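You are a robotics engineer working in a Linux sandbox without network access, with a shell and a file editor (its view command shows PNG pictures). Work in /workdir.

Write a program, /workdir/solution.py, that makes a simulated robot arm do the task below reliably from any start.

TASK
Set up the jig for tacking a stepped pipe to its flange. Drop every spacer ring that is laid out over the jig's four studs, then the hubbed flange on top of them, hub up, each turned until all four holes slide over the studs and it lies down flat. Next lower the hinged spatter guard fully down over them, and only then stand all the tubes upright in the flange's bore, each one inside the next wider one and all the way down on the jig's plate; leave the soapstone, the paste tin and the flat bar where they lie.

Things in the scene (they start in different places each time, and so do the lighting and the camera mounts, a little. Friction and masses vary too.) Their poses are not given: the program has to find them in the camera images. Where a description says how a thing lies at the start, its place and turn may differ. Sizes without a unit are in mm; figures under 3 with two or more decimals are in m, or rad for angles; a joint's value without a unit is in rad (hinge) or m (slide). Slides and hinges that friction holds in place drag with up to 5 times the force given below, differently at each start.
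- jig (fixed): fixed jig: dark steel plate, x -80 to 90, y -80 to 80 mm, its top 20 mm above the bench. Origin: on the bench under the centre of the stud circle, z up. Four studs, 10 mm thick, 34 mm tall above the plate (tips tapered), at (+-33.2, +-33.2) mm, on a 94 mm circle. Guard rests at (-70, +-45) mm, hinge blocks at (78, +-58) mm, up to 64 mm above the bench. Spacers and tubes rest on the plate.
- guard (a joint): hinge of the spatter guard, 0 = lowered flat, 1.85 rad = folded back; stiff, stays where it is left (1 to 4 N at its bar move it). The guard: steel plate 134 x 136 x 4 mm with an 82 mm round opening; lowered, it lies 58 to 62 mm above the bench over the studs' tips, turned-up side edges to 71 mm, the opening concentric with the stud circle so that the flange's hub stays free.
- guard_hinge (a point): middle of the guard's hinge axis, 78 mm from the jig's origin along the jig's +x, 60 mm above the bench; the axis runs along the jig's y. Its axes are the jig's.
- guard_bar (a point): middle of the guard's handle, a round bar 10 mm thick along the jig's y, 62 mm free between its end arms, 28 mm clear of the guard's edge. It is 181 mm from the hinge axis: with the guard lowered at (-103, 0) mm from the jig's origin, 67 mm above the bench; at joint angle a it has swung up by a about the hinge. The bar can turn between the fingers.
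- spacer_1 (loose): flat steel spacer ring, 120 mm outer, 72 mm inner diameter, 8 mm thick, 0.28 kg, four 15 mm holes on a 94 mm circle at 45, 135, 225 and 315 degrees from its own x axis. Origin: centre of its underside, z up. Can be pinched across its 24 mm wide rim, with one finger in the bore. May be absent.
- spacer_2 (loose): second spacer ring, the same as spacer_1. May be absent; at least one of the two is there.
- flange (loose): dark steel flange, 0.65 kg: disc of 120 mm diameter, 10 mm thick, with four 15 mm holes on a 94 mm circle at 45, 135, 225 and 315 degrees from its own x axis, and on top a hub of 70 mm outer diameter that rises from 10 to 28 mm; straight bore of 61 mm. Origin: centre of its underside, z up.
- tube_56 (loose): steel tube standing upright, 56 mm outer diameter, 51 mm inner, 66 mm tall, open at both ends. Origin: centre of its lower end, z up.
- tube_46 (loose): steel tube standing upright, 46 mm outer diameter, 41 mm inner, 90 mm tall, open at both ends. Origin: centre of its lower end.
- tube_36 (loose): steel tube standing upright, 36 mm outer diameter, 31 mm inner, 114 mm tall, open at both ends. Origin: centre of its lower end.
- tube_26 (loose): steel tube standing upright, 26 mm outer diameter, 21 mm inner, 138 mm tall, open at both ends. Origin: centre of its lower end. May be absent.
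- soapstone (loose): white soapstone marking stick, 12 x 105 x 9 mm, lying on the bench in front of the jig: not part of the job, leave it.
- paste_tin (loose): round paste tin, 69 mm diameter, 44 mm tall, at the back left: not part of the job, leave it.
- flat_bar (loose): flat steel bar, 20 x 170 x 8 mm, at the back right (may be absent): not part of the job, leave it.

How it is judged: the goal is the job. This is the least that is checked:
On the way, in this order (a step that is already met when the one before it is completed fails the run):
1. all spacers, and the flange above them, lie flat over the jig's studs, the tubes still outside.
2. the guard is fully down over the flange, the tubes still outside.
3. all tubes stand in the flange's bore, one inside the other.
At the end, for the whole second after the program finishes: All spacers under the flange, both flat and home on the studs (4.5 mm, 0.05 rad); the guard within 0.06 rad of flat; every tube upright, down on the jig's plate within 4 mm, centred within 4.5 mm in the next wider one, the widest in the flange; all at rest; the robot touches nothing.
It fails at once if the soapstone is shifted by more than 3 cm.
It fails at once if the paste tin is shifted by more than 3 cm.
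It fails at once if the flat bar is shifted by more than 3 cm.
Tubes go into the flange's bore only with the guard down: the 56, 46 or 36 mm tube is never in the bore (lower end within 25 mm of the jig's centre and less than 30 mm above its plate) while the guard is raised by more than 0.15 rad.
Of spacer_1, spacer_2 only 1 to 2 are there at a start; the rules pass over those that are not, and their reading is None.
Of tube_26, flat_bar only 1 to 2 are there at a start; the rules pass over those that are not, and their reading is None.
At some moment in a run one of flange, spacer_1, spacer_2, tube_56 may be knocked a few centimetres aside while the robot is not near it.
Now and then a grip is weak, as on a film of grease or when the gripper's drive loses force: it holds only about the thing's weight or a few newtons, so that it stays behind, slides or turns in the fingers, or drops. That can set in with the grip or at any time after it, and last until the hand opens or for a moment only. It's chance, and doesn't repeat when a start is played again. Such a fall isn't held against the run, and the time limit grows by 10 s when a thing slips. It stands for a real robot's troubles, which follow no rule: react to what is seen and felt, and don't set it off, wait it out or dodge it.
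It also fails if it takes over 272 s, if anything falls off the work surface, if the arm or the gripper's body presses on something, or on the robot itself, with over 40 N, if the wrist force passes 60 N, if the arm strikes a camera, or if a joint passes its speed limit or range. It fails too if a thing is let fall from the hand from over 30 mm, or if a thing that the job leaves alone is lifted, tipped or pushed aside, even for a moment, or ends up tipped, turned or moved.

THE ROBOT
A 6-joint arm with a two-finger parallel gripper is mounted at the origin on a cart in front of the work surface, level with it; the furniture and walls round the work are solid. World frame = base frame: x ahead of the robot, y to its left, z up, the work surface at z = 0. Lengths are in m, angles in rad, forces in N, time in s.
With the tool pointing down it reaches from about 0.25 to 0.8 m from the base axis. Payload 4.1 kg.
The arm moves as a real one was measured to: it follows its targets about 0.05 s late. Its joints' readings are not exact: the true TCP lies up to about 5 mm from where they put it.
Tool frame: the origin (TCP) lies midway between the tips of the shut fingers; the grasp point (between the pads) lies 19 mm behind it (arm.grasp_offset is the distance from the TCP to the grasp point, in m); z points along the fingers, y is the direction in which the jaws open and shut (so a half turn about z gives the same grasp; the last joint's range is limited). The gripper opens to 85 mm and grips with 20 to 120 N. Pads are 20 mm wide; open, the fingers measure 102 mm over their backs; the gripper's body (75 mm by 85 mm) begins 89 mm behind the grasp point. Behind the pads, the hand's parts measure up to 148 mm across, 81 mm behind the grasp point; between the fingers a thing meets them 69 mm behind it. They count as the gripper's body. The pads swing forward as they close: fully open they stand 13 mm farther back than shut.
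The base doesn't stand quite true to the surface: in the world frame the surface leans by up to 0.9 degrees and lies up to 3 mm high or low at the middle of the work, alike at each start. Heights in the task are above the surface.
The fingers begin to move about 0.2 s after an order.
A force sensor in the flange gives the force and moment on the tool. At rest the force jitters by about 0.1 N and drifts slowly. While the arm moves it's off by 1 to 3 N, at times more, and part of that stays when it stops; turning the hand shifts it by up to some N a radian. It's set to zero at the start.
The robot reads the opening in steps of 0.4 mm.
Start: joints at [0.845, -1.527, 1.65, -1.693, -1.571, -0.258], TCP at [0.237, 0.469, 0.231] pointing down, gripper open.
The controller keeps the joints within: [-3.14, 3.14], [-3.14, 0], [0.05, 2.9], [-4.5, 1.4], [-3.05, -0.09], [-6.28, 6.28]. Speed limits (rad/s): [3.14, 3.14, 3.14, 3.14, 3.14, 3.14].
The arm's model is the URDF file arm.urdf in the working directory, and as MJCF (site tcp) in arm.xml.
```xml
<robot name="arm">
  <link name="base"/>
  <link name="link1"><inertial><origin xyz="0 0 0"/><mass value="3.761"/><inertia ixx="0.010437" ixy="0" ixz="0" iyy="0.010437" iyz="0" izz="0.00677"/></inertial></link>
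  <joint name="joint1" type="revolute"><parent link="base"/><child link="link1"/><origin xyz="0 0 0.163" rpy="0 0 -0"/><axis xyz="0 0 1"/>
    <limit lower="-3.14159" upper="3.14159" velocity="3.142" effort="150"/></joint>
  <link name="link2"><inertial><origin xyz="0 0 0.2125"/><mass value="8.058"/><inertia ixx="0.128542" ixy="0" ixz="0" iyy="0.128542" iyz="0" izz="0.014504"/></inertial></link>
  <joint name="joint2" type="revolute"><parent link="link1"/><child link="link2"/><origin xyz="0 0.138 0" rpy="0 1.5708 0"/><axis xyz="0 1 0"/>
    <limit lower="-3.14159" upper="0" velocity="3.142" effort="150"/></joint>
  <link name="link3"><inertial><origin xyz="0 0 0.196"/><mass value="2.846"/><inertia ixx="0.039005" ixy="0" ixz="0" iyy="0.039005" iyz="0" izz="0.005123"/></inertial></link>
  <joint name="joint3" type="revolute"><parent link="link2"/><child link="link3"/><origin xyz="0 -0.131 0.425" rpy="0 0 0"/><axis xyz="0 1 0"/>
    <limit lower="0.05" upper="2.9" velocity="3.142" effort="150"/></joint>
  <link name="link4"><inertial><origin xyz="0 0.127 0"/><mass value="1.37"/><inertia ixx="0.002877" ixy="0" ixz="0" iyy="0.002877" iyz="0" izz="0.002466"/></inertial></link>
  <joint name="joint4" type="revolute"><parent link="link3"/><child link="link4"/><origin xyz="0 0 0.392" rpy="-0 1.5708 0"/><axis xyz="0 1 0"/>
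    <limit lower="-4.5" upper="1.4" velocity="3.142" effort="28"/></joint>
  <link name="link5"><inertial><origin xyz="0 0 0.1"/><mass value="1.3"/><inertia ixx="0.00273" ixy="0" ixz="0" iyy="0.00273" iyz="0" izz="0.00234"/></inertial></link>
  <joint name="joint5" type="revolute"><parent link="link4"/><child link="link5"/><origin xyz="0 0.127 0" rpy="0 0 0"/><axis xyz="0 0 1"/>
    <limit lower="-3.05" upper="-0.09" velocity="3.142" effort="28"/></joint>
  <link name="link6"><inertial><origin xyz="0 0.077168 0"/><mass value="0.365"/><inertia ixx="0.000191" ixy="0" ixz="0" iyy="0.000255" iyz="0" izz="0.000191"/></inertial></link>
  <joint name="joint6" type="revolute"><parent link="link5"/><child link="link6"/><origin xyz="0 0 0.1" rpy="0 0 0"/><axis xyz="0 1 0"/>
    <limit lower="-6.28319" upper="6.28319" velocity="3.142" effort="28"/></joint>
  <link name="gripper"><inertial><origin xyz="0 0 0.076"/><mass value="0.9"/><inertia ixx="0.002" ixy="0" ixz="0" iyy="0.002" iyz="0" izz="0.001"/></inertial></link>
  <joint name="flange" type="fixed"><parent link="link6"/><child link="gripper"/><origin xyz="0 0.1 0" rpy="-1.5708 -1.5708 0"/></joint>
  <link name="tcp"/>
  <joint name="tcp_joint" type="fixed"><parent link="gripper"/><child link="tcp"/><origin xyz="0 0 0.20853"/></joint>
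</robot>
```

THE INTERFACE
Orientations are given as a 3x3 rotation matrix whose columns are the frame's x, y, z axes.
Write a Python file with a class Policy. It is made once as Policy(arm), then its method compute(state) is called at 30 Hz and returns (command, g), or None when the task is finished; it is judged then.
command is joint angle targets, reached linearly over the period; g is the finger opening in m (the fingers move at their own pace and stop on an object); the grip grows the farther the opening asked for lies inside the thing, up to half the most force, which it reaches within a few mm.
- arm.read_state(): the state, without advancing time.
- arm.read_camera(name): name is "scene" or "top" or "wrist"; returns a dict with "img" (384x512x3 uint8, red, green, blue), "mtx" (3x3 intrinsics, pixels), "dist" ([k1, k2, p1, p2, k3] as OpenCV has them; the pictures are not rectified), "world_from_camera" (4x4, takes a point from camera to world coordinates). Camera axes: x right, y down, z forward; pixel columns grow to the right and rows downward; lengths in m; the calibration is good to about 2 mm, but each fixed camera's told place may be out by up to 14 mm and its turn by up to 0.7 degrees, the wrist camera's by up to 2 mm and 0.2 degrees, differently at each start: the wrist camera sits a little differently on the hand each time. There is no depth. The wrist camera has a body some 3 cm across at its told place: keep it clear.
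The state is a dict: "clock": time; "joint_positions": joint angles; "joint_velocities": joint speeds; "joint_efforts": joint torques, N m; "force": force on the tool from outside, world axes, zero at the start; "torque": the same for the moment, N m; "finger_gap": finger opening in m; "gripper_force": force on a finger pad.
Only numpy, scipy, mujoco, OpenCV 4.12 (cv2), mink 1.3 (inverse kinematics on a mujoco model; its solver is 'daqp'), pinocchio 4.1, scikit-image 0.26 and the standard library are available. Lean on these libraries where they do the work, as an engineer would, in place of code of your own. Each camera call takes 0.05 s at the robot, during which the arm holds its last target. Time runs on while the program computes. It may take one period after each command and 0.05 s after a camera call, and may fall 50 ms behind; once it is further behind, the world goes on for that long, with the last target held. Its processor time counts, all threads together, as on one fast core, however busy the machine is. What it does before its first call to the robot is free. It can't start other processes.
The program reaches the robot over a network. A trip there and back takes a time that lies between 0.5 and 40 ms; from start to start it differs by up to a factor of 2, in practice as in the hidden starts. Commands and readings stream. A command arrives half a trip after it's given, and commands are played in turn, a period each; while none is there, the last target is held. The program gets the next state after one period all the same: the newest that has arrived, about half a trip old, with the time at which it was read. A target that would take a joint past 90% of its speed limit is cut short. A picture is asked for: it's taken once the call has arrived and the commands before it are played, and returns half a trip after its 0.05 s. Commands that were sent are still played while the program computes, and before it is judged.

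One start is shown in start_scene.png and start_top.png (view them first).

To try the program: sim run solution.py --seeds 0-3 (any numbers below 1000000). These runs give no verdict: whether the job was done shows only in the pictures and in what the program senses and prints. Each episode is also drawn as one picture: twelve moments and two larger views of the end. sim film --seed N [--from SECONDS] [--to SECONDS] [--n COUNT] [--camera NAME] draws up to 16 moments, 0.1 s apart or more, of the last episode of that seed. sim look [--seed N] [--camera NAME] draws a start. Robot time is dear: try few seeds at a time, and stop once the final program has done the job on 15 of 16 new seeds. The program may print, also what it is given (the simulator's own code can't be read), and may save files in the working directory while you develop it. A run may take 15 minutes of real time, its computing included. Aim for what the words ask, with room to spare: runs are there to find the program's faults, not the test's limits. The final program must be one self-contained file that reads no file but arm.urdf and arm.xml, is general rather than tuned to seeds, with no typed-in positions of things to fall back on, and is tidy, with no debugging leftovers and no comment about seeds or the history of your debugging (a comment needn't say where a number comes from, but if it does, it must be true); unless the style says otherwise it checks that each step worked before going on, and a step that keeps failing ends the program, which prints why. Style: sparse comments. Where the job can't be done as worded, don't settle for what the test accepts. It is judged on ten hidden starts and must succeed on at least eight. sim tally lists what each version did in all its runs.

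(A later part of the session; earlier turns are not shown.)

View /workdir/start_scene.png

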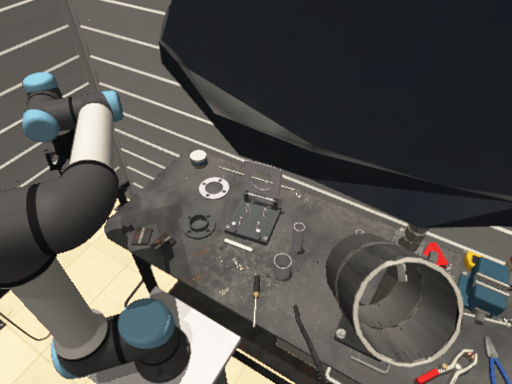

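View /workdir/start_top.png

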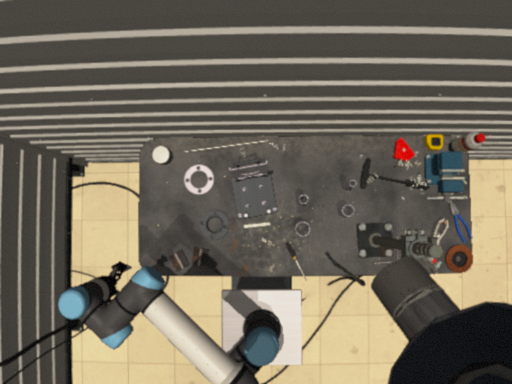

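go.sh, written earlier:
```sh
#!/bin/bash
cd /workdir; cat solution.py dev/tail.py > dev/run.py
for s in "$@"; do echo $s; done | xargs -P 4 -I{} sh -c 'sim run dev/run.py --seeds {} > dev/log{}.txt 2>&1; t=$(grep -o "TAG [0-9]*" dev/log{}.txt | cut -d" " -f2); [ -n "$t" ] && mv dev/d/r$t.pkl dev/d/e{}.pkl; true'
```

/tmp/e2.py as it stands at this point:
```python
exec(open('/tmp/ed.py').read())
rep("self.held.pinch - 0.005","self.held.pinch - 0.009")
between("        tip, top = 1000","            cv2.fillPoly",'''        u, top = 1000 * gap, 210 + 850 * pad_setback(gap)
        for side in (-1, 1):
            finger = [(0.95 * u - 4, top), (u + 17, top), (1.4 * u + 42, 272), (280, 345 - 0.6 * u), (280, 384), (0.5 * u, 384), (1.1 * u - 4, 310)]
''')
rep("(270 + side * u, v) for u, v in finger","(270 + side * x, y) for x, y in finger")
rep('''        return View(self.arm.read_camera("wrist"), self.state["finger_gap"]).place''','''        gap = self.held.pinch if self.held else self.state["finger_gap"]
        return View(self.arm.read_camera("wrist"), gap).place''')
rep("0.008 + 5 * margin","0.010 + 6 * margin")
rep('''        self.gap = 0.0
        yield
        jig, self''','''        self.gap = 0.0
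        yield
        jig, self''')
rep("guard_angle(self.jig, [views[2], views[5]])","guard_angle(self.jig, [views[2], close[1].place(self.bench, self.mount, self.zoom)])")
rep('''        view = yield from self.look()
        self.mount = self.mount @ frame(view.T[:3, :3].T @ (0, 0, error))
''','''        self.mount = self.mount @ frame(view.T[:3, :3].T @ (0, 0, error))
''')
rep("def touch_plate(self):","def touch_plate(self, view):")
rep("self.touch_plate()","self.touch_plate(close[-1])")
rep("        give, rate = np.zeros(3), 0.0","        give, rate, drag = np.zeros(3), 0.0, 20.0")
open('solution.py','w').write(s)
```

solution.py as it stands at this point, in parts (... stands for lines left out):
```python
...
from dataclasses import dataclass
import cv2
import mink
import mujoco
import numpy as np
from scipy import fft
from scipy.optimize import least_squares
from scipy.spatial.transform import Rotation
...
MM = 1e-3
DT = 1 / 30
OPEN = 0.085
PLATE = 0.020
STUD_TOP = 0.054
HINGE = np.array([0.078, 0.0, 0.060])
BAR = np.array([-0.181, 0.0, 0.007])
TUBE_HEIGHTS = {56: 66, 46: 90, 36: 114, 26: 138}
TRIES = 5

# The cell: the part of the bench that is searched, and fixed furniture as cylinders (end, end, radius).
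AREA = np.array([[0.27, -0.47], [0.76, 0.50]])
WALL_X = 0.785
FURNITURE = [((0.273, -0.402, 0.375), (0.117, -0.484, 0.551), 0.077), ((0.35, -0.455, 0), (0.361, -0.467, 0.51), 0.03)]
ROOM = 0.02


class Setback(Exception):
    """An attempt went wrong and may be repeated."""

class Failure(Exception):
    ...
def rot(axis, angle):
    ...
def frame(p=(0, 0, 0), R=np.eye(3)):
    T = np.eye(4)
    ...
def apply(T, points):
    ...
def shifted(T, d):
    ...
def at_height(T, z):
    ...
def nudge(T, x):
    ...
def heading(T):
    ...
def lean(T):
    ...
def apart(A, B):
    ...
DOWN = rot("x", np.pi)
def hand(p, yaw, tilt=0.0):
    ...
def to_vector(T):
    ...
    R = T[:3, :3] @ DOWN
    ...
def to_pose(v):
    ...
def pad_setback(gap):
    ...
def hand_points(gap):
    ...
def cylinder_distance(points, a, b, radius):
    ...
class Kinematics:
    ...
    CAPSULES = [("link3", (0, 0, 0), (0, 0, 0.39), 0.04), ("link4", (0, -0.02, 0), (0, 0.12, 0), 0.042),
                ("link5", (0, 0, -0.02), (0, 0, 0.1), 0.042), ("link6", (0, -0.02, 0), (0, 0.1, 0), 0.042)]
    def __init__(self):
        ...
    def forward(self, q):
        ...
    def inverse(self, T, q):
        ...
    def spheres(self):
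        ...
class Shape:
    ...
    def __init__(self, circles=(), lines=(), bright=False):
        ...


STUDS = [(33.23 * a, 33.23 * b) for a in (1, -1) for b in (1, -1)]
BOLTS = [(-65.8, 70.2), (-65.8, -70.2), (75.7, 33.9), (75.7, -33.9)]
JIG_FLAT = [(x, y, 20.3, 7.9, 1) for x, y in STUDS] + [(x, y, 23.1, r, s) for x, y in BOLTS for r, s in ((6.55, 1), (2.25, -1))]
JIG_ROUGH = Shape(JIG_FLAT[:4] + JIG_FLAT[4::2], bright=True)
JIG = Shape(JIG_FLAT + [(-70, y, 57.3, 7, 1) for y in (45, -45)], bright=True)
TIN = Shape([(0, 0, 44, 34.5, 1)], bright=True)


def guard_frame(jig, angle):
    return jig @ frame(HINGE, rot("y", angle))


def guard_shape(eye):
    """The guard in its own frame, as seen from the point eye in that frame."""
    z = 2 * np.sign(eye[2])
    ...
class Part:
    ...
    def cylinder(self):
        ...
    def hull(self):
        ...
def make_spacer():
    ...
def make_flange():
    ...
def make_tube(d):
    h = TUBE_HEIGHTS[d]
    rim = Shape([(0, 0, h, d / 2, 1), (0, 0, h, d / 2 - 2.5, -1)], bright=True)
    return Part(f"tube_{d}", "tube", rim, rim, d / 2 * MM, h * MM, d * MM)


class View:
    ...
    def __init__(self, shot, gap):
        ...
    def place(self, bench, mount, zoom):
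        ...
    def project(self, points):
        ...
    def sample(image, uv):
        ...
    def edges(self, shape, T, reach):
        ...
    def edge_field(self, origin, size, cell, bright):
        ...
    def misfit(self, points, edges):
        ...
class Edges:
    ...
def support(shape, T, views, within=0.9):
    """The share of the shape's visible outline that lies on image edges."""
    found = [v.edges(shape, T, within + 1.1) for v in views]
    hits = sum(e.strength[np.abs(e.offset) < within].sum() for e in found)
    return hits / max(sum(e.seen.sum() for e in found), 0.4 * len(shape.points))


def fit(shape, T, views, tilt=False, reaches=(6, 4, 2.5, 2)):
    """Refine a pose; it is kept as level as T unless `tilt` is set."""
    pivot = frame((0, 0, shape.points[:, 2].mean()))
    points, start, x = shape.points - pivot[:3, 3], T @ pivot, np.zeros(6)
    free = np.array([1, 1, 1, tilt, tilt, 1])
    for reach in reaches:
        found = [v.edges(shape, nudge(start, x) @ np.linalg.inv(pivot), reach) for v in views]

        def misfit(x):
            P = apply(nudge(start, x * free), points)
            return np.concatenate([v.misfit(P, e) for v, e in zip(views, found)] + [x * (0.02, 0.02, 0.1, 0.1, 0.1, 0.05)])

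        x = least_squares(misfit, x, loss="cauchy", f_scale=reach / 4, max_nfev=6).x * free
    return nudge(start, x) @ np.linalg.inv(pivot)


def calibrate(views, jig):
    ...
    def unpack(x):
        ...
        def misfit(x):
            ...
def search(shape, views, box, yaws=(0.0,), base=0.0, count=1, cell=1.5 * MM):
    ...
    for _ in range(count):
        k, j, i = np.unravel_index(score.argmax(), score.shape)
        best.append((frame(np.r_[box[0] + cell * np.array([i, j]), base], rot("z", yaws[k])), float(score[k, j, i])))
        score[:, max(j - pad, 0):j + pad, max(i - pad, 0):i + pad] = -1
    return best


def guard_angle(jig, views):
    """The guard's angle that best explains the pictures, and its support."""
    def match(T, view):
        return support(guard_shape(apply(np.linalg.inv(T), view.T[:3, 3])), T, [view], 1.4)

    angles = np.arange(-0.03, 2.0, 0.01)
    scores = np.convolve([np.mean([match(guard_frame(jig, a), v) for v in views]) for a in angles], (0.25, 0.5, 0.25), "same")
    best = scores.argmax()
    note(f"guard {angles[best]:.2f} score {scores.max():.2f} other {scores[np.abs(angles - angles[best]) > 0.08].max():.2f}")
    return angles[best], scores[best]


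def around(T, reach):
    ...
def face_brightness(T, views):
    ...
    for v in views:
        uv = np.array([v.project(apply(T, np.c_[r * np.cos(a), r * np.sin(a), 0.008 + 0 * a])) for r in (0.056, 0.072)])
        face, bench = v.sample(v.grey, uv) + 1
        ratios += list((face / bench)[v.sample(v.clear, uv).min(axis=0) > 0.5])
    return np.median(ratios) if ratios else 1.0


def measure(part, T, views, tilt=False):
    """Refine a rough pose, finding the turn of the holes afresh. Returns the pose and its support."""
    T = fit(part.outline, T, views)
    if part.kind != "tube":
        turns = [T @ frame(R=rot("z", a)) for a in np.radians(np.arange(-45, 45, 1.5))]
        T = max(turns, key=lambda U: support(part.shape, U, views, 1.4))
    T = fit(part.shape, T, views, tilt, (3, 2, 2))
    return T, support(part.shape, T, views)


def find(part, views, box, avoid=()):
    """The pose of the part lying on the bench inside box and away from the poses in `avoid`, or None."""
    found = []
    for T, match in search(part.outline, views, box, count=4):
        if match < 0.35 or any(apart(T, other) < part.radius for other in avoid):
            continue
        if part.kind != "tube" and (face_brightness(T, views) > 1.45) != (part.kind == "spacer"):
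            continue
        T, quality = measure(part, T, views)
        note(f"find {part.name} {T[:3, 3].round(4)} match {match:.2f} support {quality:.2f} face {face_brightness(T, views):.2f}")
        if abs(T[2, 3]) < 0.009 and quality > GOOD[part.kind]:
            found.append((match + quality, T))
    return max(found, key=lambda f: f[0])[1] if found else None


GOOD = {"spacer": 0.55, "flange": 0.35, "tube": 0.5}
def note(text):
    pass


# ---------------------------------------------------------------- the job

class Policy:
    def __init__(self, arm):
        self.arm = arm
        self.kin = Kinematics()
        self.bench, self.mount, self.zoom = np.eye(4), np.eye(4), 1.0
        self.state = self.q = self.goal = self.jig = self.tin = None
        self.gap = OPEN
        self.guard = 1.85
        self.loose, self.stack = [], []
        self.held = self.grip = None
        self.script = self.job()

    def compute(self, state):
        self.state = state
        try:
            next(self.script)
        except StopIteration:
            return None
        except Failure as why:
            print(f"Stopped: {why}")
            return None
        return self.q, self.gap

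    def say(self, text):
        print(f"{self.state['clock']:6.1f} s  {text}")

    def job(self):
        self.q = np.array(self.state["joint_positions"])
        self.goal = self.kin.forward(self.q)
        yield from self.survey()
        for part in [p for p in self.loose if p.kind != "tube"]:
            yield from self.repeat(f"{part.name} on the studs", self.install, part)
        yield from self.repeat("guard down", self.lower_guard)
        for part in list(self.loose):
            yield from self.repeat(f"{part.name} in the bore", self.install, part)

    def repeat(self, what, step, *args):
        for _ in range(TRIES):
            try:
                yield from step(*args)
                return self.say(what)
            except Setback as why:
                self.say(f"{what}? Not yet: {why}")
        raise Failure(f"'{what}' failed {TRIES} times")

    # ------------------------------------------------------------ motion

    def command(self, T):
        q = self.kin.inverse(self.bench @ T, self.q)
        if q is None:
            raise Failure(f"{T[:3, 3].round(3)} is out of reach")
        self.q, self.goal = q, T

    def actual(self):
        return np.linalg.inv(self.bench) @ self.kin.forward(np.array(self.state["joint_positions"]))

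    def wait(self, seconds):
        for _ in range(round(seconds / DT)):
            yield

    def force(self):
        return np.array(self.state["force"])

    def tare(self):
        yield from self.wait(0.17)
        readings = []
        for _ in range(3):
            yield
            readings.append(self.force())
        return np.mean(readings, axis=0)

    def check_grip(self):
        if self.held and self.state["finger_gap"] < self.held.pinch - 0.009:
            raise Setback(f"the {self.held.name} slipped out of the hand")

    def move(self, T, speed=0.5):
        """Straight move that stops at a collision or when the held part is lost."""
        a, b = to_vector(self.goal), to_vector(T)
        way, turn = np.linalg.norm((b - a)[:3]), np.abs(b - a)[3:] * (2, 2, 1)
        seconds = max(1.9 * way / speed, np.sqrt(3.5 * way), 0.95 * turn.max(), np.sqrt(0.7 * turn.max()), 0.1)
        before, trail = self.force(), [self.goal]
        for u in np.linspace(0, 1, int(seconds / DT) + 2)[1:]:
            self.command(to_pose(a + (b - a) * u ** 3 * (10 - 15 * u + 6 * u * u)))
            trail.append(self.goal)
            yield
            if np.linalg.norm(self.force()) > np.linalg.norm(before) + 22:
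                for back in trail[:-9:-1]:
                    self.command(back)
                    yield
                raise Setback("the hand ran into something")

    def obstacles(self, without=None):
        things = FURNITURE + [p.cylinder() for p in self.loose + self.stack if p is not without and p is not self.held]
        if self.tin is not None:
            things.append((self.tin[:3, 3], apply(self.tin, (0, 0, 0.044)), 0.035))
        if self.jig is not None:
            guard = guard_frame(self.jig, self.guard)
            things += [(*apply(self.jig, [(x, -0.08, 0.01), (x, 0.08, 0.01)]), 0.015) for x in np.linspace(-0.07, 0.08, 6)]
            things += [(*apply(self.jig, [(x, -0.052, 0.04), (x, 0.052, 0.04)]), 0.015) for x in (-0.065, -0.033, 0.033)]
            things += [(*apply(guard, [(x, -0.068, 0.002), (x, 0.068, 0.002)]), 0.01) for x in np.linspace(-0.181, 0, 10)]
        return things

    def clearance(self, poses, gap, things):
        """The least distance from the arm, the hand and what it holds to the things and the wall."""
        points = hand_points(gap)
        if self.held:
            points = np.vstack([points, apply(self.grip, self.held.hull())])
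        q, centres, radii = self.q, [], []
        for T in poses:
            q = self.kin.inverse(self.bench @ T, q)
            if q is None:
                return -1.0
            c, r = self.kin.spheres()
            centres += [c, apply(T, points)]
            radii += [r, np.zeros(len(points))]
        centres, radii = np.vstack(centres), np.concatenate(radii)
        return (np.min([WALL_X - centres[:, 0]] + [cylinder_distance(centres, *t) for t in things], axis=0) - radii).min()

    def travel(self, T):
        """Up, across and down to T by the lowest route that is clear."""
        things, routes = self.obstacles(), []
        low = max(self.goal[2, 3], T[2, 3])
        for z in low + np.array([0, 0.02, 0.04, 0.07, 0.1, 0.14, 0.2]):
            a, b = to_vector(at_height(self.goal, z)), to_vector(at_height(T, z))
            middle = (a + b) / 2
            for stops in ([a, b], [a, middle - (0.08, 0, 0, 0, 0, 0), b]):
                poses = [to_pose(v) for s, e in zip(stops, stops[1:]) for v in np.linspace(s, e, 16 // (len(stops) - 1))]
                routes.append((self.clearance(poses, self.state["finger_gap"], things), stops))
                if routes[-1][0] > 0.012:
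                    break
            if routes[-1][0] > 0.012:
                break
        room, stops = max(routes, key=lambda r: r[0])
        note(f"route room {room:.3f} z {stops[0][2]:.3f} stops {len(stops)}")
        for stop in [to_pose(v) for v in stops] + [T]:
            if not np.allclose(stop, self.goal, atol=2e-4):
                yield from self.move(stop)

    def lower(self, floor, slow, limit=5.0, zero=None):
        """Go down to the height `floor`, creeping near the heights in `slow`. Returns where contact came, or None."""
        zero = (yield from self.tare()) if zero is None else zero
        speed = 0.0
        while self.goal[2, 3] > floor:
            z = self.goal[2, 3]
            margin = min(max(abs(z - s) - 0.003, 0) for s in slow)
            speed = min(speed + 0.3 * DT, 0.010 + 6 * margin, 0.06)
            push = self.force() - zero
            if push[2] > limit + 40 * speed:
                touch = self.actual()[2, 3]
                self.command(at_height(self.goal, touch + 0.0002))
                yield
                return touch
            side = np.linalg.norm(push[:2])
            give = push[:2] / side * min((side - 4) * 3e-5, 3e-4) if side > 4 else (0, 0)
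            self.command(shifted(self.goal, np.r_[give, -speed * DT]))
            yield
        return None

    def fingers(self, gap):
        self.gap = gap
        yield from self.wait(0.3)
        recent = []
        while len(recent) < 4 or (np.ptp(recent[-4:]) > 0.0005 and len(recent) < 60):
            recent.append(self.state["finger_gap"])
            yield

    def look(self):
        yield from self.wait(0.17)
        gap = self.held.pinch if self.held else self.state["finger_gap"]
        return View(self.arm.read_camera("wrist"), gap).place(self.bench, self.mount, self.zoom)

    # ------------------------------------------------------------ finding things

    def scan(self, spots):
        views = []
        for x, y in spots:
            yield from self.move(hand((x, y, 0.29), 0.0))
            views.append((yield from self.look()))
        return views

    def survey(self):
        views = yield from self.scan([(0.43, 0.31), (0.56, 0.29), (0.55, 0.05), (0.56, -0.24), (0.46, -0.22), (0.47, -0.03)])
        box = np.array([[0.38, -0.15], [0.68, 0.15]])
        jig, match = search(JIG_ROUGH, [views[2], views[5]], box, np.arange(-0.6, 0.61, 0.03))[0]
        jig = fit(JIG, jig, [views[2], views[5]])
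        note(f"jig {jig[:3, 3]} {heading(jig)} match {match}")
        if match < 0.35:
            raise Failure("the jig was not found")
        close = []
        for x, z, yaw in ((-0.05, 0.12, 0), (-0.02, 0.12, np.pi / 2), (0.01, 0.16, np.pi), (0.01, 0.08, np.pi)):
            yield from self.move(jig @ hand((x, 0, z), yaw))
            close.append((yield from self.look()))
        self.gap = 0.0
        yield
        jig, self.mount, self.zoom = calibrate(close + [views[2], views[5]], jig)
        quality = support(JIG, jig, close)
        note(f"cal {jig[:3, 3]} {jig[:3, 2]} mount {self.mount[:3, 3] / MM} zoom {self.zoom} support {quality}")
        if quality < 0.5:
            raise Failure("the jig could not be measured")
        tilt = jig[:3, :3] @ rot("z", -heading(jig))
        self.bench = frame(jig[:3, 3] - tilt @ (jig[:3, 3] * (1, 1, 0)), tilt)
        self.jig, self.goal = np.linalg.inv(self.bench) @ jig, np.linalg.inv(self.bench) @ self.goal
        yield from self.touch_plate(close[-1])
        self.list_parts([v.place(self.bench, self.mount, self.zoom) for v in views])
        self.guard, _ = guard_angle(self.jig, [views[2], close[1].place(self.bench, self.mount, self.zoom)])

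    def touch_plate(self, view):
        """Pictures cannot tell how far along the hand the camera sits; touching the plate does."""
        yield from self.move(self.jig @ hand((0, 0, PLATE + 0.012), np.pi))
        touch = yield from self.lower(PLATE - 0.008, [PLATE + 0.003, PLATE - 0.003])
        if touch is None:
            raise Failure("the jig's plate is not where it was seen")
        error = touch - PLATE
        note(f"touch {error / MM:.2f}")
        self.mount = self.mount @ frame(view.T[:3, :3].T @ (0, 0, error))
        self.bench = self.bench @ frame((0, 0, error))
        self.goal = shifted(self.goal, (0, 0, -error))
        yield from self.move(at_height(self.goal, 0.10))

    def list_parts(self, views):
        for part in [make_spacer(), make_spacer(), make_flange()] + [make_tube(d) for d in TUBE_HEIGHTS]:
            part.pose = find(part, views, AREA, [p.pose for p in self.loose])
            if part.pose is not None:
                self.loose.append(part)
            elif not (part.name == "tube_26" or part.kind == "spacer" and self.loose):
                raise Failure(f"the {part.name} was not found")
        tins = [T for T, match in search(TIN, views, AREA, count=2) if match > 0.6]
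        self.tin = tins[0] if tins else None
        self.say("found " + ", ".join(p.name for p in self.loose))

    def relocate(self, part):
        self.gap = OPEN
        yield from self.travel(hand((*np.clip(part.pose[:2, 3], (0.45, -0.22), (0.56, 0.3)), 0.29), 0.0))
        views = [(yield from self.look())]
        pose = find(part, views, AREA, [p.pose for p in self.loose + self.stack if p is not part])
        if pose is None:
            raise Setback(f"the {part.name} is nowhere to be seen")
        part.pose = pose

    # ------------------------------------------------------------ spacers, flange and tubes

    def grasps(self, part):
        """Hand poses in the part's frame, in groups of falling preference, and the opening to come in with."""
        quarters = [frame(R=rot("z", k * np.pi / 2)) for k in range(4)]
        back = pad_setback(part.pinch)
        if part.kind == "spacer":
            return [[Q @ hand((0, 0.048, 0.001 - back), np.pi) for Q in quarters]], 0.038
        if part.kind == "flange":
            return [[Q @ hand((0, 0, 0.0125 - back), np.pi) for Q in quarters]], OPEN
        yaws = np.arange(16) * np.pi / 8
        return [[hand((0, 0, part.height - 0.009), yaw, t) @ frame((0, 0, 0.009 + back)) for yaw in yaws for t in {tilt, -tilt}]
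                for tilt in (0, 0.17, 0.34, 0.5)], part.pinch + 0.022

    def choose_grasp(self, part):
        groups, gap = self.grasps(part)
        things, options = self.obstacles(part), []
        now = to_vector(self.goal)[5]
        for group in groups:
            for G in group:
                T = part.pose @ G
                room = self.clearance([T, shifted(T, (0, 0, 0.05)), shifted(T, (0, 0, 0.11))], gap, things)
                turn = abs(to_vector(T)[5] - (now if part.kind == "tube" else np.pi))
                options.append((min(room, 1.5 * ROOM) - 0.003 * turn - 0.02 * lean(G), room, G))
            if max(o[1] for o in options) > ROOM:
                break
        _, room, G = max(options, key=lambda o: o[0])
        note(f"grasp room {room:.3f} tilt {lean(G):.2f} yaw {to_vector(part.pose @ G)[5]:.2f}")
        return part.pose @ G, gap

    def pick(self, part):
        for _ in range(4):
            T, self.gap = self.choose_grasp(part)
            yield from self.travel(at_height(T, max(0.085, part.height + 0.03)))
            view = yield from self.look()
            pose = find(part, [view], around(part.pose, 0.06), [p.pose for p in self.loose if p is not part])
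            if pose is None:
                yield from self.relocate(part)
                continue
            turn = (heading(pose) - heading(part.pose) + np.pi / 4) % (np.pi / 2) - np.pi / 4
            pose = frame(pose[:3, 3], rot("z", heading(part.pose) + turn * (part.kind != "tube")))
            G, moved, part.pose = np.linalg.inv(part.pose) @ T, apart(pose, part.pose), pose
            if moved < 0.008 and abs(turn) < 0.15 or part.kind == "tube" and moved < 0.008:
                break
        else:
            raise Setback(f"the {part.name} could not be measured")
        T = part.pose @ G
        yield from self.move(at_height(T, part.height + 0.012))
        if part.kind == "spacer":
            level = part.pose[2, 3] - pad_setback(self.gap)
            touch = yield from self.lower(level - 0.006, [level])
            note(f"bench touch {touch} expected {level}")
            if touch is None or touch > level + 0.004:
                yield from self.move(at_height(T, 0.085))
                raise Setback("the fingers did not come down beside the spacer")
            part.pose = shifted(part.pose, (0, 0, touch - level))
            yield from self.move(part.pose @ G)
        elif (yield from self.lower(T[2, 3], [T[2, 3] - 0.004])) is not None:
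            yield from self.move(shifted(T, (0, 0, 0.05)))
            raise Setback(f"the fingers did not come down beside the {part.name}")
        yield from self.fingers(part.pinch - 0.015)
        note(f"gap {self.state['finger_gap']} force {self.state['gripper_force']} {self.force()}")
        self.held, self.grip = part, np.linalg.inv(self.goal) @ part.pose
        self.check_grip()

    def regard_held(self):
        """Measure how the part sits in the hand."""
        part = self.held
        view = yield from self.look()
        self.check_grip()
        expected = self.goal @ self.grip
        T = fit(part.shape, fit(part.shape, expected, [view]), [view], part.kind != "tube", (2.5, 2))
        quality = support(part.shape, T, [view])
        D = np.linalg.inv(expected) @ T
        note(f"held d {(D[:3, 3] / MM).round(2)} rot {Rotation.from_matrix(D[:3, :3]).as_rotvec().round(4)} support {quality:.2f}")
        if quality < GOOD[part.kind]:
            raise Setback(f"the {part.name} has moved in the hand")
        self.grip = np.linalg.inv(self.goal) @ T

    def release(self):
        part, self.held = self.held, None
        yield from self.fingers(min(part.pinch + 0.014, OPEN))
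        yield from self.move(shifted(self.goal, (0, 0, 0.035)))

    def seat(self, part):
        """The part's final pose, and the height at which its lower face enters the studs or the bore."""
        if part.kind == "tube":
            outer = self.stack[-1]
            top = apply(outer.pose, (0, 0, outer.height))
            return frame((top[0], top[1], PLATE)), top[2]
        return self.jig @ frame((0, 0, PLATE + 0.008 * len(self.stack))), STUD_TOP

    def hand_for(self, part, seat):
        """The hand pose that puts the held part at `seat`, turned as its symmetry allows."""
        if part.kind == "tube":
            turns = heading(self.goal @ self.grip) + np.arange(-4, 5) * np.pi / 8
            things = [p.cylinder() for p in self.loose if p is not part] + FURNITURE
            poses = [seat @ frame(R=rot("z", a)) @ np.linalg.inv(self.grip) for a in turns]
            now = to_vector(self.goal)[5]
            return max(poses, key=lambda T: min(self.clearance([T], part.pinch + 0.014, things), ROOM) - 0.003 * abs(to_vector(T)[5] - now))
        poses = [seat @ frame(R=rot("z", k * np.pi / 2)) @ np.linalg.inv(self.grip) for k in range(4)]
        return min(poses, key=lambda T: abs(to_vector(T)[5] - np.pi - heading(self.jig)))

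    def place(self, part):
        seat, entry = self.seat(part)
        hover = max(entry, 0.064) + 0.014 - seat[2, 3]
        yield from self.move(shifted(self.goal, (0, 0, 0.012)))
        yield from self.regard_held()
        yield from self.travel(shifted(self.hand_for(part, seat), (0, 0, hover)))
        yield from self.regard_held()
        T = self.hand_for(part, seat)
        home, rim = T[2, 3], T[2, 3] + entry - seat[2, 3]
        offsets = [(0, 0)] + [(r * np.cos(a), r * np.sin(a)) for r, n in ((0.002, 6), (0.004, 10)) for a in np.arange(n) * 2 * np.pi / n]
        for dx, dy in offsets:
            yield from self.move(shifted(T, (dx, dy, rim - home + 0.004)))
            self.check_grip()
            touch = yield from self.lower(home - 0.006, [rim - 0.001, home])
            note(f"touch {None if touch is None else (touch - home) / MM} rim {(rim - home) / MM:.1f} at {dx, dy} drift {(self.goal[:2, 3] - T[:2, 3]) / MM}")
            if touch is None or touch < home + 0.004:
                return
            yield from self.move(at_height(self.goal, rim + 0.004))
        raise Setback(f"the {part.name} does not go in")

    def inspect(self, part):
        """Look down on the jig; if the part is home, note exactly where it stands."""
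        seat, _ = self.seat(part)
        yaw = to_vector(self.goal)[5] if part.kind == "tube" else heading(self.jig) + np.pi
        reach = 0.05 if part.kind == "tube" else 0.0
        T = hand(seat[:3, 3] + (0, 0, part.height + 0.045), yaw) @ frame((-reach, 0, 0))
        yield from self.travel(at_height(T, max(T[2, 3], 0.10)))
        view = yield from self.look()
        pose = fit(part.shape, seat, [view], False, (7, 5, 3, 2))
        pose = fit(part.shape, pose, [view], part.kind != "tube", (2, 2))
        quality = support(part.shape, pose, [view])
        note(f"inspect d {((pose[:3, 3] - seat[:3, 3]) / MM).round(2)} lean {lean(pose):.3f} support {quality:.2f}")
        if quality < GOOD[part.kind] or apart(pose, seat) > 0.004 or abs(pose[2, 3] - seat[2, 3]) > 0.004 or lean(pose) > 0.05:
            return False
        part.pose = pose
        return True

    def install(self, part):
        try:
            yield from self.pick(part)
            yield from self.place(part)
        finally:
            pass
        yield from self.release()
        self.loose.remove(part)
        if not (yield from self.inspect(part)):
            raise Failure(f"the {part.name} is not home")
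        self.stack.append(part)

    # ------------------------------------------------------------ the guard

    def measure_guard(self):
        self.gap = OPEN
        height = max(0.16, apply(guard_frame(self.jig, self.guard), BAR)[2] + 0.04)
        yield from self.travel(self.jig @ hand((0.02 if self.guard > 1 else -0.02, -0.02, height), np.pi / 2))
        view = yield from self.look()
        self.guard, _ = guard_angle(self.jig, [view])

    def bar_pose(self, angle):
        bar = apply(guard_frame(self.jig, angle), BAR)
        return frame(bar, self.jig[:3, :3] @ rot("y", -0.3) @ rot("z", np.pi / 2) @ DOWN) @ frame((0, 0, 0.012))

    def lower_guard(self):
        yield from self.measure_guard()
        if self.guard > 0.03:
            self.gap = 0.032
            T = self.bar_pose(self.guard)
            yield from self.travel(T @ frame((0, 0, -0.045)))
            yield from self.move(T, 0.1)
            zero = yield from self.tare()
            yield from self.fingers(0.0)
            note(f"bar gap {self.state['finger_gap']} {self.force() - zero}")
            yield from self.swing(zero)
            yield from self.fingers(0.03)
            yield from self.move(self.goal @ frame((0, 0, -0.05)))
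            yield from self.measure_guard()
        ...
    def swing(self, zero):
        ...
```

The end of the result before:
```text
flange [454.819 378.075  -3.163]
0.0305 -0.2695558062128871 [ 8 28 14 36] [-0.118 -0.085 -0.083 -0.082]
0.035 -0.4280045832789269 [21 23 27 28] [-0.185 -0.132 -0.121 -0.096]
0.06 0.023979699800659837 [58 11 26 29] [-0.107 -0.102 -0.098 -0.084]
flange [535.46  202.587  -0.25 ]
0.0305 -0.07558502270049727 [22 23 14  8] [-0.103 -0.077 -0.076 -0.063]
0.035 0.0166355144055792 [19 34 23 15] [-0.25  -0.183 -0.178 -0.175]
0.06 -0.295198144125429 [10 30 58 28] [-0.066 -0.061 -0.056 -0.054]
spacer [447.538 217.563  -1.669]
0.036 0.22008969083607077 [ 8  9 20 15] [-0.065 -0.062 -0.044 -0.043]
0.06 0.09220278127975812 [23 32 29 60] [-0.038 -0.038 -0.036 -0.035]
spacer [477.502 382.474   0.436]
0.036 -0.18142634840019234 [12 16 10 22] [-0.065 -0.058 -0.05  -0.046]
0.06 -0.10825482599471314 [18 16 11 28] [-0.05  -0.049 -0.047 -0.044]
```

```bash
cd /workdir; cat > /tmp/e3.py <<'E'
exec(open('/tmp/ed.py').read())
rep('''    rim = Shape([(0, 0, h, d / 2, 1), (0, 0, h, d / 2 - 2.5, -1)], bright=True)
''','''    r = d / 2 - 0.25  # the tubes are faceted, which makes them look slightly narrower
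    rim = Shape([(0, 0, h, r, 1), (0, 0, h, r - 2.5, -1)], bright=True)
''')
rep('''TIN = Shape([(0, 0, 44, 34.5, 1)], bright=True)
''','''TIN = Shape([(0, 0, 44, 34.5, 1)], bright=True)
SOAPSTONE = Shape(lines=[((-52, 6 * s, 9), (52, 6 * s, 9), (0, s, 0)) for s in (-1, 1)]
                  + [((52 * s, -5, 9), (52 * s, 5, 9), (s, 0, 0)) for s in (-1, 1)], bright=True)
''')
rep('''def fit(shape, T, views, tilt=False, reaches=(6, 4, 2.5, 2)):
    """Refine a pose; it is kept as level as T unless `tilt` is set."""''','''SLIDE, LEVEL, FREE = np.array([1, 1, 0, 0, 0, 1]), np.array([1, 1, 1, 0, 0, 1]), np.ones(6)


def fit(shape, T, views, free=LEVEL, reaches=(6, 4, 2.5, 2)):
    """Refine those of a pose's three shifts and three turns that are marked in `free`."""''')
rep("    free = np.array([1, 1, 1, tilt, tilt, 1])\n","")
rep("def measure(part, T, views, tilt=False):","def measure(part, T, views):")
rep("fit(part.shape, T, views, tilt, (3, 2, 2))","fit(part.shape, T, views, LEVEL, (3, 2, 2))")
rep('''        if match < 0.35 or any''','''        if match < 0.45 or any''')
rep('''def guard_angle(''','''def find_seated(part, seat, view):
    """The part's pose if it is seen within the play of its seat, else None."""
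    if part.kind == "tube":
        T, _ = search(part.shape, [view], around(seat, 0.007), base=seat[2, 3], cell=0.5 * MM)[0]
        T = fit(part.shape, T, [view], SLIDE, (2, 1.5))
    else:
        T = fit(part.shape, fit(part.shape, seat, [view], LEVEL, (5, 4, 3)), [view], FREE, (2, 2))
    quality = support(part.shape, T, [view])
    note(f"seated {part.name} d {((T[:3, 3] - seat[:3, 3]) / MM).round(2)} lean {lean(T):.3f} support {quality:.2f}")
    home = apart(T, seat) < 0.0042 and abs(T[2, 3] - seat[2, 3]) < 0.0045 and lean(T) < 0.05
    return T if home and quality > GOOD[part.kind] else None


def guard_angle(''')
rep("self.jig = self.tin = None","self.jig = None\n        self.clutter = []")
rep('''        things = FURNITURE + [p''','''        things = FURNITURE + self.clutter + [p''')
between("        if self.tin is not None:","        if self.jig is not None:","")
between("        tins = [T for","        self.say(\"found",'''        T, match = search(TIN, views, AREA)[0]
        note(f"tin {T[:3, 3]} {match}")
        if match > 0.6:
            self.clutter.append((T[:3, 3], apply(T, (0, 0, 0.044)), 0.035))
        T, match = search(SOAPSTONE, views, around(shifted(self.jig, (-0.17, 0, 0)), 0.15), np.arange(0, np.pi, 0.05))[0]
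        note(f"soap {T[:3, 3]} {heading(T)} {match}")
        if match > 0.6:
            self.clutter.append((*apply(T, [(-0.055, 0, 0.004), (0.055, 0, 0.004)]), 0.008))
''')
rep('''((0.35, -0.455, 0), (0.361, -0.467, 0.51), 0.03)]''','''((0.35, -0.455, 0), (0.361, -0.467, 0.51), 0.03),
             ((0.295, 0.22, -0.01), (0.29, 0.38, -0.01), 0.035)]''')
between("    def relocate(self","    # ------------------------------------------------------------ spacers",'''    def relocate(self, part):
        """Search the bench for a part that is not where it was last known."""
        self.gap = OPEN
        near = np.clip(part.pose[:2, 3], (0.42, -0.22), (0.56, 0.3))
        for spot in [near] + sorted(SURVEY, key=lambda s: np.linalg.norm(s - near))[:4]:
            yield from self.travel(hand((*spot, 0.29), 0.0))
            pose = find(part, [(yield from self.look())], AREA, [p.pose for p in self.loose + self.stack if p is not part])
            if pose is not None:
                part.pose = pose
                return
        raise Failure(f"the {part.name} is nowhere to be seen")

''')
rep("self.scan([(0.43, 0.31), (0.56, 0.29), (0.55, 0.05), (0.56, -0.24), (0.46, -0.22), (0.47, -0.03)])","self.scan(SURVEY)")
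rep("WALL_X = 0.785","SURVEY = [(0.43, 0.31), (0.56, 0.29), (0.55, 0.05), (0.56, -0.24), (0.46, -0.22), (0.47, -0.03)]\nWALL_X = 0.785")
rep("if moved < 0.008 and abs(turn) < 0.15 or part.kind == \"tube\" and moved < 0.008:","if moved < 0.008 and (abs(turn) < 0.15 or part.kind == \"tube\"):")
rep("0.001 - back), np.pi)","0.0005 - back), np.pi)")
rep('''[view], part.kind != "tube", (2.5, 2))
        quality = support(part.shape, T, [view])
        D =''','''[view], LEVEL if part.kind == "tube" else FREE, (2.5, 2))
        quality = support(part.shape, T, [view])
        D =''')
rep('''        self.grip = np.linalg.inv(self.goal) @ T

''','''        self.grip = np.linalg.inv(self.goal) @ T
        return view

''')
between("    def place(self, part):","    # ------------------------------------------------------------ the guard",'''    def place(self, part):
        seat, entry = self.seat(part)
        yield from self.move(shifted(self.goal, (0, 0, 0.012)))
        yield from self.regard_held()
        hover = shifted(self.hand_for(part, seat), (0, 0, max(entry, 0.068) + 0.012 - seat[2, 3]))
        if part.kind == "tube":
            # Stand off so that the camera sees the bore past the tube; what forms the bore can shift within its play.
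            aside = -0.05 * rot("z", to_vector(hover)[5])[:, 0]
            yield from self.travel(shifted(hover, aside))
            view, outer = (yield from self.regard_held()), self.stack[-1]
            if outer.kind == "tube":
                pose = find_seated(outer, outer.pose, view)
            else:
                pose = fit(HUB, outer.pose, [view], SLIDE, (3, 2))
                note(f"hub {(pose[:3, 3] - outer.pose[:3, 3]) / MM} {support(HUB, pose, [view])}")
            outer.pose = outer.pose if pose is None else pose
            seat, entry = self.seat(part)
        else:
            yield from self.travel(hover)
            yield from self.regard_held()
        rings = [(r * np.cos(a), r * np.sin(a)) for r, n in ((0.002, 5), (0.004, 8)) for a in np.arange(n) * 2 * np.pi / n]
        for dx, dy in [(0, 0)] + rings:
            T = shifted(self.hand_for(part, seat), (dx, dy, 0))
            home, rim = T[2, 3], T[2, 3] + entry - seat[2, 3]
            yield from self.move(at_height(T, max(self.goal[2, 3], rim + 0.005)))
            yield from self.move(at_height(T, rim + 0.005))
            self.check_grip()
            touch = yield from self.lower(home - 0.005, [rim, home])
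            note(f"touch {None if touch is None else round((touch - home) / MM, 2)} rim {(rim - home) / MM:.1f} at {dx:.4f} {dy:.4f} drift {(self.goal[:2, 3] - T[:2, 3]) / MM}")
            self.check_grip()
            if touch is None or touch < home + 0.003:
                return
            yield from self.move(at_height(self.goal, rim + 0.006), 0.1)
            yield from self.regard_held()
        raise Setback(f"the {part.name} does not go in")

    def put_back(self, part):
        T = frame(part.pose[:3, 3], rot("z", heading(part.pose))) @ np.linalg.inv(self.grip)
        yield from self.travel(shifted(T, (0, 0, max(min(self.goal[2, 3] - T[2, 3], 0.03), 0.012))))
        yield from self.lower(T[2, 3] - 0.004, T[2, 3] + np.arange(0, 0.03, 0.008))

    def inspect(self, part):
        """Look down on the jig; if the part is home, move it to the stack."""
        seat, _ = self.seat(part)
        yaw = to_vector(self.goal)[5] if part.kind == "tube" else heading(self.jig) + np.pi
        T = hand(seat[:3, 3] + (0, 0, part.height + 0.04), yaw) @ frame((-0.04 * (part.kind == "tube"), 0, 0))
        yield from self.travel(at_height(T, max(T[2, 3], 0.10)))
        pose = find_seated(part, seat, (yield from self.look()))
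        if pose is not None:
            part.pose = pose
            self.loose.remove(part)
            self.stack.append(part)
        return pose is not None

    def install(self, part):
        yield from self.pick(part)
        try:
            yield from self.place(part)
            trouble = Setback(f"the {part.name} is not home")
        except Setback as why:
            trouble = why
            if self.holding():
                yield from self.put_back(part)
        spot = self.goal @ self.grip
        yield from self.release()
        if apart(spot, self.jig) > 0.06 or not (yield from self.inspect(part)):
            part.pose = frame((*spot[:2, 3], 0))
            yield from self.relocate(part)
            raise trouble

''')
rep('''    def check_grip(self):
        if self.held and self.state["finger_gap"] < self.held.pinch - 0.009:''','''    def holding(self):
        return self.state["finger_gap"] > self.held.pinch - 0.009

    def check_grip(self):
        if not self.holding():''')
rep('''np.linalg.inv(self.goal) @ part.pose
        self.check_grip()
''','''np.linalg.inv(self.goal) @ part.pose
''')
rep("TIN = Shape(","HUB = Shape([(0, 0, 28, 35, 1), (0, 0, 28, 30.5, -1)])\nTIN = Shape(")
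open('solution.py','w').write(s)
E
python /tmp/e3.py; time dev/go.sh 2 3 11 25; for s in 2 3 11 25; do grep -v "route\|  find\|grasp room" dev/log$s.txt; done
```

```text
seed 2: ran (97.55 s, 4.02 s of it while the program computed)
  peaks (forces smoothed over 0.04 s; joint_speed as a share of its limit): {'wrist_N': 20.46, 'joint_speed': 0.89}
  printed:
       6.6      jig [ 0.5444 -0.0069  0.003 ] -0.15833803557938683 match 0.772566556930542
      12.4      cal [ 0.5453 -0.0067  0.0013] [ 0.0111 -0.0108  0.9999] mount [ 0.3362 -0.5709 -0.0795] zoom 1.003598038151762 support 0.8775230283014487
      14.0      touch 1.83
      14.6      tin [0.699 0.364 0.   ] 0.9977219700813293
      14.6      soap [ 0.3858 -0.0277  0.    ] 1.25 0.9712861180305481
      14.6 s  found spacer, flange, tube_56, tube_46, tube_36, tube_26
      14.6      guard 1.74 score 0.43 other 0.36
      20.2      bench touch -0.0020248392869482434 expected -0.0029384189524792404
      20.8      gap 0.020104 force 56.71245157921476 [-1.2713  2.3974  6.9766]
      21.2      held d [ 0.11  0.38 -2.26] rot [ 0.0051 -0.0091 -0.005 ] support 0.96
      22.9      held d [-0.17  0.26  0.34] rot [ 0.0029  0.0086 -0.0009] support 0.94
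      25.6      touch -1.03 rim 34.0 at 0.0000 0.0000 drift [0. 0.]
      27.5      seated spacer d [-0.17  0.75 -0.96] lean 0.005 support 0.87
      27.5 s  spacer on the studs
      31.5      gap 0.064979 force 86.4588719909015 [-2.1512  3.1227 16.4573]
      31.9      held d [-0.12 -0.3  -1.51] rot [-0.0011 -0.0041 -0.0009] support 0.73
      34.2      held d [-0.38  0.5  -6.52] rot [ 0.0061  0.01   -0.0004] support 0.69
      36.9      touch -1.74 rim 26.0 at 0.0000 0.0000 drift [0. 0.]
      38.4      seated flange d [-0.26  0.23 -1.44] lean 0.005 support 0.57
      38.4 s  flange on the studs
      40.9      guard 1.74 score 0.58 other 0.51
      43.7      bar gap 0.004667 [ 1.4973 -0.0182  2.9774]
      48.3      swing end 0.020 give [-3.5166  0.      0.    ] drag 7.3263405979392004
      50.5      guard -0.01 score 0.87 other 0.58
      50.5 s  guard down
      54.8      gap 0.051696 force 62.639495925977826 [0.0939 0.8647 8.6175]
      55.2      held d [-0.21 -0.21 -1.57] rot [-0.  0. -0.] support 0.95
      57.6      held d [0.03 0.11 0.16] rot [-0.  0. -0.] support 0.94
      57.6      hub [-0.2195 -0.2419  0.    ] 0.7496687571207682
      60.7      touch -0.57 rim 34.6 at 0.0000 0.0000 drift [0. 0.]
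      62.5      seated tube_56 d [-0.09  0.98  0.  ] lean 0.000 support 0.99
      62.5 s  tube_56 in the bore
      65.6      gap 0.041644 force 59.72661961102858 [ 0.1375 -0.2402  3.4241]
      66.0      held d [-0.1   0.16 -0.79] rot [-0.  0. -0.] support 0.94
      67.6      held d [0.03 0.14 0.11] rot [-0.      0.     -0.0001] support 0.94
      67.6      seated tube_56 d [-2.51  1.12  0.  ] lean 0.000 support 0.99
      71.0      touch -0.88 rim 66.0 at 0.0000 0.0000 drift [0. 0.]
      72.8      seated tube_46 d [-0.43  0.32  0.  ] lean 0.000 support 0.88
      72.8 s  tube_46 in the bore
      75.8      gap 0.031592 force 60.377302039414644 [-0.2317  0.0647  8.8691]
      76.2      held d [-0.15  0.14 -0.52] rot [ 0. -0.  0.] support 0.92
      77.9      held d [ 0.04  0.02 -0.23] rot [-0.  0. -0.] support 0.94
      77.9      seated tube_46 d [-0.1   0.15  0.  ] lean 0.000 support 0.93
      81.8      touch -0.83 rim 90.0 at 0.0000 0.0000 drift [0. 0.]
      83.5      seated tube_36 d [-0.34  0.19  0.  ] lean 0.000 support 0.90
      83.5 s  tube_36 in the bore
      87.3      gap 0.02154 force 61.31969064474106 [-0.7244  3.0486  3.9161]
      87.7      held d [-2.02  1.95  3.26] rot [-0. -0. -0.] support 0.88
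      89.9      held d [ 0.87 -0.87 -1.65] rot [0. 0. 0.] support 0.79
      89.9      seated tube_36 d [-0.12 -0.13  0.  ] lean 0.000 support 0.93
      94.1      touch -0.48 rim 114.0 at 0.0000 0.0000 drift [0. 0.]
      96.1      seated tube_26 d [-0.    0.43 -0.  ] lean 0.000 support 0.90
      96.1 s  tube_26 in the bore
    TAG 175930
seed 2 drawn, picture: /workdir/pics/film_11_2.png
1 run
seed 3: ran (17.47 s, 2.07 s of it while the program computed)
  peaks (forces smoothed over 0.04 s; joint_speed as a share of its limit): {'wrist_N': 16.34, 'joint_speed': 0.61}
  printed:
       7.0      jig [0.5308 0.0295 0.0051] 0.039704412445937864 match 0.6982028484344482
      12.7      cal [0.5303 0.0285 0.0026] [ 0.012  -0.0108  0.9999] mount [0.41   0.8206 0.1452] zoom 1.0052198394744205 support 0.8372836415221849
      14.4      touch 0.89
    Stopped: the flange was not found
    TAG 175929
seed 3 drawn, picture: /workdir/pics/film_12_3.png
1 run
seed 11: ran (100.63 s, 4.21 s of it while the program computed)
  peaks (forces smoothed over 0.04 s; joint_speed as a share of its limit): {'wrist_N': 26.2, 'joint_speed': 0.66}
  printed:
       7.0      jig [ 0.4798 -0.0508  0.0025] -0.1826935530318119 match 0.7675615549087524
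      12.8      cal [ 0.4812 -0.0498  0.0006] [ 0.0093 -0.0105  0.9999] mount [ 0.3849 -0.3326 -0.0446] zoom 1.0040364989978319 support 0.8938795447437917
      14.3      touch 2.15
      14.8      tin [0.663  0.3445 0.    ] 0.9974861741065979
      14.8      soap [0.3607 0.0117 0.    ] 1.2999999999999998 0.9590675234794617
      14.8 s  found spacer, flange, tube_56, tube_46, tube_36, tube_26
      14.8      guard 1.62 score 0.37 other 0.31
      19.8      bench touch -0.0016380788278588486 expected -0.0023681787501082987
      20.4      gap 0.020104 force 56.548546866262335 [1.7272 2.5004 8.8799]
      20.8      held d [ 0.03  0.73 -1.4 ] rot [ 0.0078 -0.0012 -0.0065] support 0.84
      23.0      held d [-0.08  0.04 -0.6 ] rot [ 0.0035 -0.0015 -0.0002] support 0.86
      25.8      touch -0.96 rim 34.0 at 0.0000 0.0000 drift [0. 0.]
      27.6      seated spacer d [-0.09  0.65 -1.12] lean 0.023 support 0.90
      27.6 s  spacer on the studs
      31.7      gap 0.065338 force 69.26588514623393 [ 0.4695  0.2844 22.4054]
      32.1      held d [-0.03 -0.19 -1.99] rot [ 0.0005 -0.0032 -0.0021] support 0.73
      35.0      held d [-0.74  0.3   0.67] rot [-0.0036  0.0169 -0.0004] support 0.74
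      37.7      touch -1.52 rim 26.0 at 0.0000 0.0000 drift [0. 0.]
      39.2      seated flange d [ 0.31 -0.05 -3.37] lean 0.008 support 0.67
      39.2 s  flange on the studs
      41.8      guard 1.63 score 0.66 other 0.47
      44.7      bar gap 0.004667 [-0.6068 -0.0278  3.7848]
      49.0      swing end 0.019 give [-3.2244  0.      0.    ] drag 7.017119995418791
      51.3      guard -0.01 score 0.82 other 0.56
      51.3 s  guard down
      56.2      gap 0.051337 force 61.662560377735645 [ 1.2739  2.3667 11.6623]
      56.6      held d [ 0.15 -0.03 -0.96] rot [-0. -0. -0.] support 0.96
      58.5      held d [-0.1   0.06 -0.03] rot [-0. -0. -0.] support 0.92
      58.5      hub [-0.293   0.0921  0.    ] 0.7433008829752604
      61.5      touch -1.06 rim 32.6 at 0.0000 0.0000 drift [0. 0.]
      63.3      seated tube_56 d [-0.3   0.14  0.  ] lean 0.000 support 0.99
      63.3 s  tube_56 in the bore
      67.3      gap 0.041285 force 61.91784480353817 [2.6611 4.8957 7.1   ]
      67.8      held d [ 0.28  0.59 -2.76] rot [ 0. -0. -0.] support 0.67
      70.6      held d [-0.22 -0.31  0.1 ] rot [-0.  0.  0.] support 0.81
      70.6      seated tube_56 d [-0.45 -0.43  0.  ] lean 0.000 support 0.99
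      74.1      touch -0.67 rim 66.0 at 0.0000 0.0000 drift [0. 0.]
      75.9      seated tube_46 d [0.08 0.39 0.  ] lean 0.000 support 0.80
      75.9 s  tube_46 in the bore
      79.5      gap 0.031592 force 60.723930364474654 [3.8858 5.125  6.8627]
      79.9      held d [ 0.02  0.17 -2.14] rot [0.     0.     0.0001] support 0.70
      82.0      held d [-0.05  0.16 -2.05] rot [0. 0. 0.] support 0.83
      82.0      seated tube_46 d [-0.68 -0.84  0.  ] lean 0.000 support 0.87
      85.8      touch -0.97 rim 90.0 at 0.0000 0.0000 drift [0. 0.]
      87.8      seated tube_36 d [-0.04  0.39  0.  ] lean 0.000 support 0.69
      87.8 s  tube_36 in the bore
      90.9      gap 0.021181 force 61.677418656181544 [1.3013 3.9551 4.613 ]
      91.3      held d [ 0.29  0.57 -2.12] rot [ 0. -0. -0.] support 0.79
      93.2      held d [ 0.19 -0.01 -0.6 ] rot [-0.  0.  0.] support 0.97
      93.2      seated tube_36 d [-0.48 -0.28  0.  ] lean 0.000 support 0.89
      97.5      touch -0.85 rim 114.0 at 0.0000 0.0000 drift [0. 0.]
      99.2      seated tube_26 d [-0.4  -0.16  0.  ] lean 0.000 support 0.74
      99.2 s  tube_26 in the bore
    TAG 175929
seed 11 drawn, picture: /workdir/pics/film_10_11.png
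1 run
seed 25: ran (141.22 s, 4.32 s of it while the program computed)
  peaks (forces smoothed over 0.04 s; joint_speed as a share of its limit): {'wrist_N': 27.11, 'joint_speed': 0.61}
  printed:
       7.0      jig [ 0.5686 -0.0047  0.0033] -0.04514416955025015 match 0.8258427381515503
      12.5      cal [ 0.5687 -0.0074  0.0023] [ 0.0083 -0.0086  0.9999] mount [1.7382 0.1546 0.0635] zoom 1.0026321033971517 support 0.8830851267413051
      14.2      touch 0.87
      14.7      tin [0.6465 0.4195 0.    ] 0.9980986714363098
      14.7      soap [0.3957 0.0031 0.    ] 1.95 0.9524607062339783
      14.7 s  found spacer, spacer, flange, tube_56, tube_46, tube_36, tube_26
      14.7      guard 1.59 score 0.51 other 0.40
      20.0      bench touch -0.00033301939210361297 expected -0.0015652904154157292
      20.6      gap 0.020104 force 56.82061282300765 [-0.1048  1.2327  6.4659]
      26.7 s  spacer on the studs? Not yet: the spacer slipped out of the hand
      33.1      bench touch -0.00033198350821932957 expected -0.0015927426298181719
      33.8      gap 0.020104 force 56.80870011717616 [-0.351   0.5968  6.4415]
      34.2      held d [ 0.18  0.45 -2.36] rot [ 0.0078  0.0026 -0.0026] support 0.92
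      37.1      held d [-0.3   0.11 -0.3 ] rot [-0.0011 -0.0089  0.0023] support 0.85
      40.0      touch -1.71 rim 34.0 at 0.0000 0.0000 drift [0. 0.]
      41.8      seated spacer d [ 0.    0.63 -1.13] lean 0.005 support 0.86
      41.8 s  spacer on the studs
      45.2      bench touch -0.0019368530422230563 expected -0.0030513797468177343
      45.8      gap 0.020104 force 56.24575968740828 [-0.6386  0.8837  9.5259]
      46.2      held d [ 0.16  0.48 -2.17] rot [ 0.0071  0.0041 -0.001 ] support 0.91
      49.0      held d [-0.26  0.05 -0.58] rot [-0.0008 -0.0105  0.0014] support 0.69
      51.7      touch -1.88 rim 26.0 at 0.0000 0.0000 drift [0. 0.]
      53.5      seated spacer d [-0.05  0.64 -0.93] lean 0.010 support 0.92
      53.5 s  spacer on the studs
      57.6      gap 0.065338 force 72.57085077911107 [-1.0679 -0.1244 21.7195]
      58.0      held d [  1.1   -0.21 -11.21] rot [-0.0059 -0.0008 -0.0046] support 0.79
      63.0      seated flange d [ -0.33   0.6  -11.29] lean 0.011 support 0.54
      67.7 s  flange on the studs? Not yet: the flange slipped out of the hand
      74.5      gap 0.065338 force 69.02295440955939 [-1.5632  0.4306 22.4325]
      74.9      held d [-0.21 -0.04 -2.15] rot [-0.0006  0.0013 -0.0012] support 0.74
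      78.2      held d [-0.38 -0.    0.44] rot [-0.0059  0.0076 -0.0012] support 0.63
      80.8      touch -2.02 rim 18.0 at 0.0000 0.0000 drift [0. 0.]
      82.2      seated flange d [ 0.39 -0.12 -3.58] lean 0.011 support 0.73
      82.2 s  flange on the studs
      84.8      guard 1.60 score 0.63 other 0.46
      87.6      bar gap 0.004667 [-3.1042  0.2651  2.432 ]
      92.0      swing end 0.015 give [-2.5544  0.      0.    ] drag 7.770303746151854
      94.3      guard -0.02 score 0.77 other 0.53
      94.3 s  guard down
      98.7      gap 0.050978 force 62.378462603810476 [0.1173 0.6715 8.7493]
      99.1      held d [ 0.11 -0.15 -0.63] rot [0. 0. 0.] support 0.81
     101.9      held d [ 0.01 -0.16 -0.42] rot [-0. -0. -0.] support 0.88
     101.9      hub [-0.1357 -1.0301  0.    ] 0.8537521998087565
     105.1      touch -1.19 rim 40.4 at 0.0000 0.0000 drift [0. 0.]
     107.1      seated tube_56 d [-0.72  1.72 -0.  ] lean 0.000 support 0.97
     107.1 s  tube_56 in the bore
     110.3      gap 0.042003 force 59.8339221579954 [-1.3203  1.1217 12.5087]
     110.7      held d [-0.   -0.05 -0.68] rot [-0. -0. -0.] support 0.92
     112.4      held d [ 0.01  0.06 -0.44] rot [0. 0. 0.] support 0.88
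     112.4      seated tube_56 d [-0.14  0.16  0.  ] lean 0.000 support 0.92
     115.9      touch -1.2 rim 66.0 at 0.0000 0.0000 drift [0. 0.]
     117.6      seated tube_46 d [-0.31  0.07  0.  ] lean 0.000 support 0.89
     117.6 s  tube_46 in the bore
     120.7      gap 0.031592 force 60.96163532696664 [-0.7521  0.8208  7.9222]
     121.1      held d [-0.05 -0.18 -1.67] rot [0. 0. 0.] support 0.94
     122.7      held d [ 0.09  0.11 -0.21] rot [0.     0.     0.0001] support 0.91
     122.7      seated tube_46 d [-0.36  0.43  0.  ] lean 0.000 support 0.81
     126.6      touch -0.54 rim 90.0 at 0.0000 0.0000 drift [0. 0.]
     128.3      seated tube_36 d [-0.15 -0.06  0.  ] lean 0.000 support 0.80
     128.3 s  tube_36 in the bore
     131.6      gap 0.021181 force 60.855771945789456 [-0.2014  0.4898  4.7336]
     132.0      held d [-0.03 -0.35 -2.16] rot [-0.     -0.     -0.0001] support 0.95
     133.8      held d [ 0.12 -0.04 -0.36] rot [-0. -0. -0.] support 0.93
     133.8      seated tube_36 d [-0.44  0.34  0.  ] lean 0.000 support 0.91
     138.1      touch -0.57 rim 114.0 at 0.0000 0.0000 drift [0. 0.]
     139.8      seated tube_26 d [-0.16  0.03 -0.  ] lean 0.000 support 0.88
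     139.8 s  tube_26 in the bore
    TAG 175929
seed 25 drawn, picture: /workdir/pics/film_13_25.png
1 run

real	5m21.069s
user	0m0.267s
sys	0m0.106s
```

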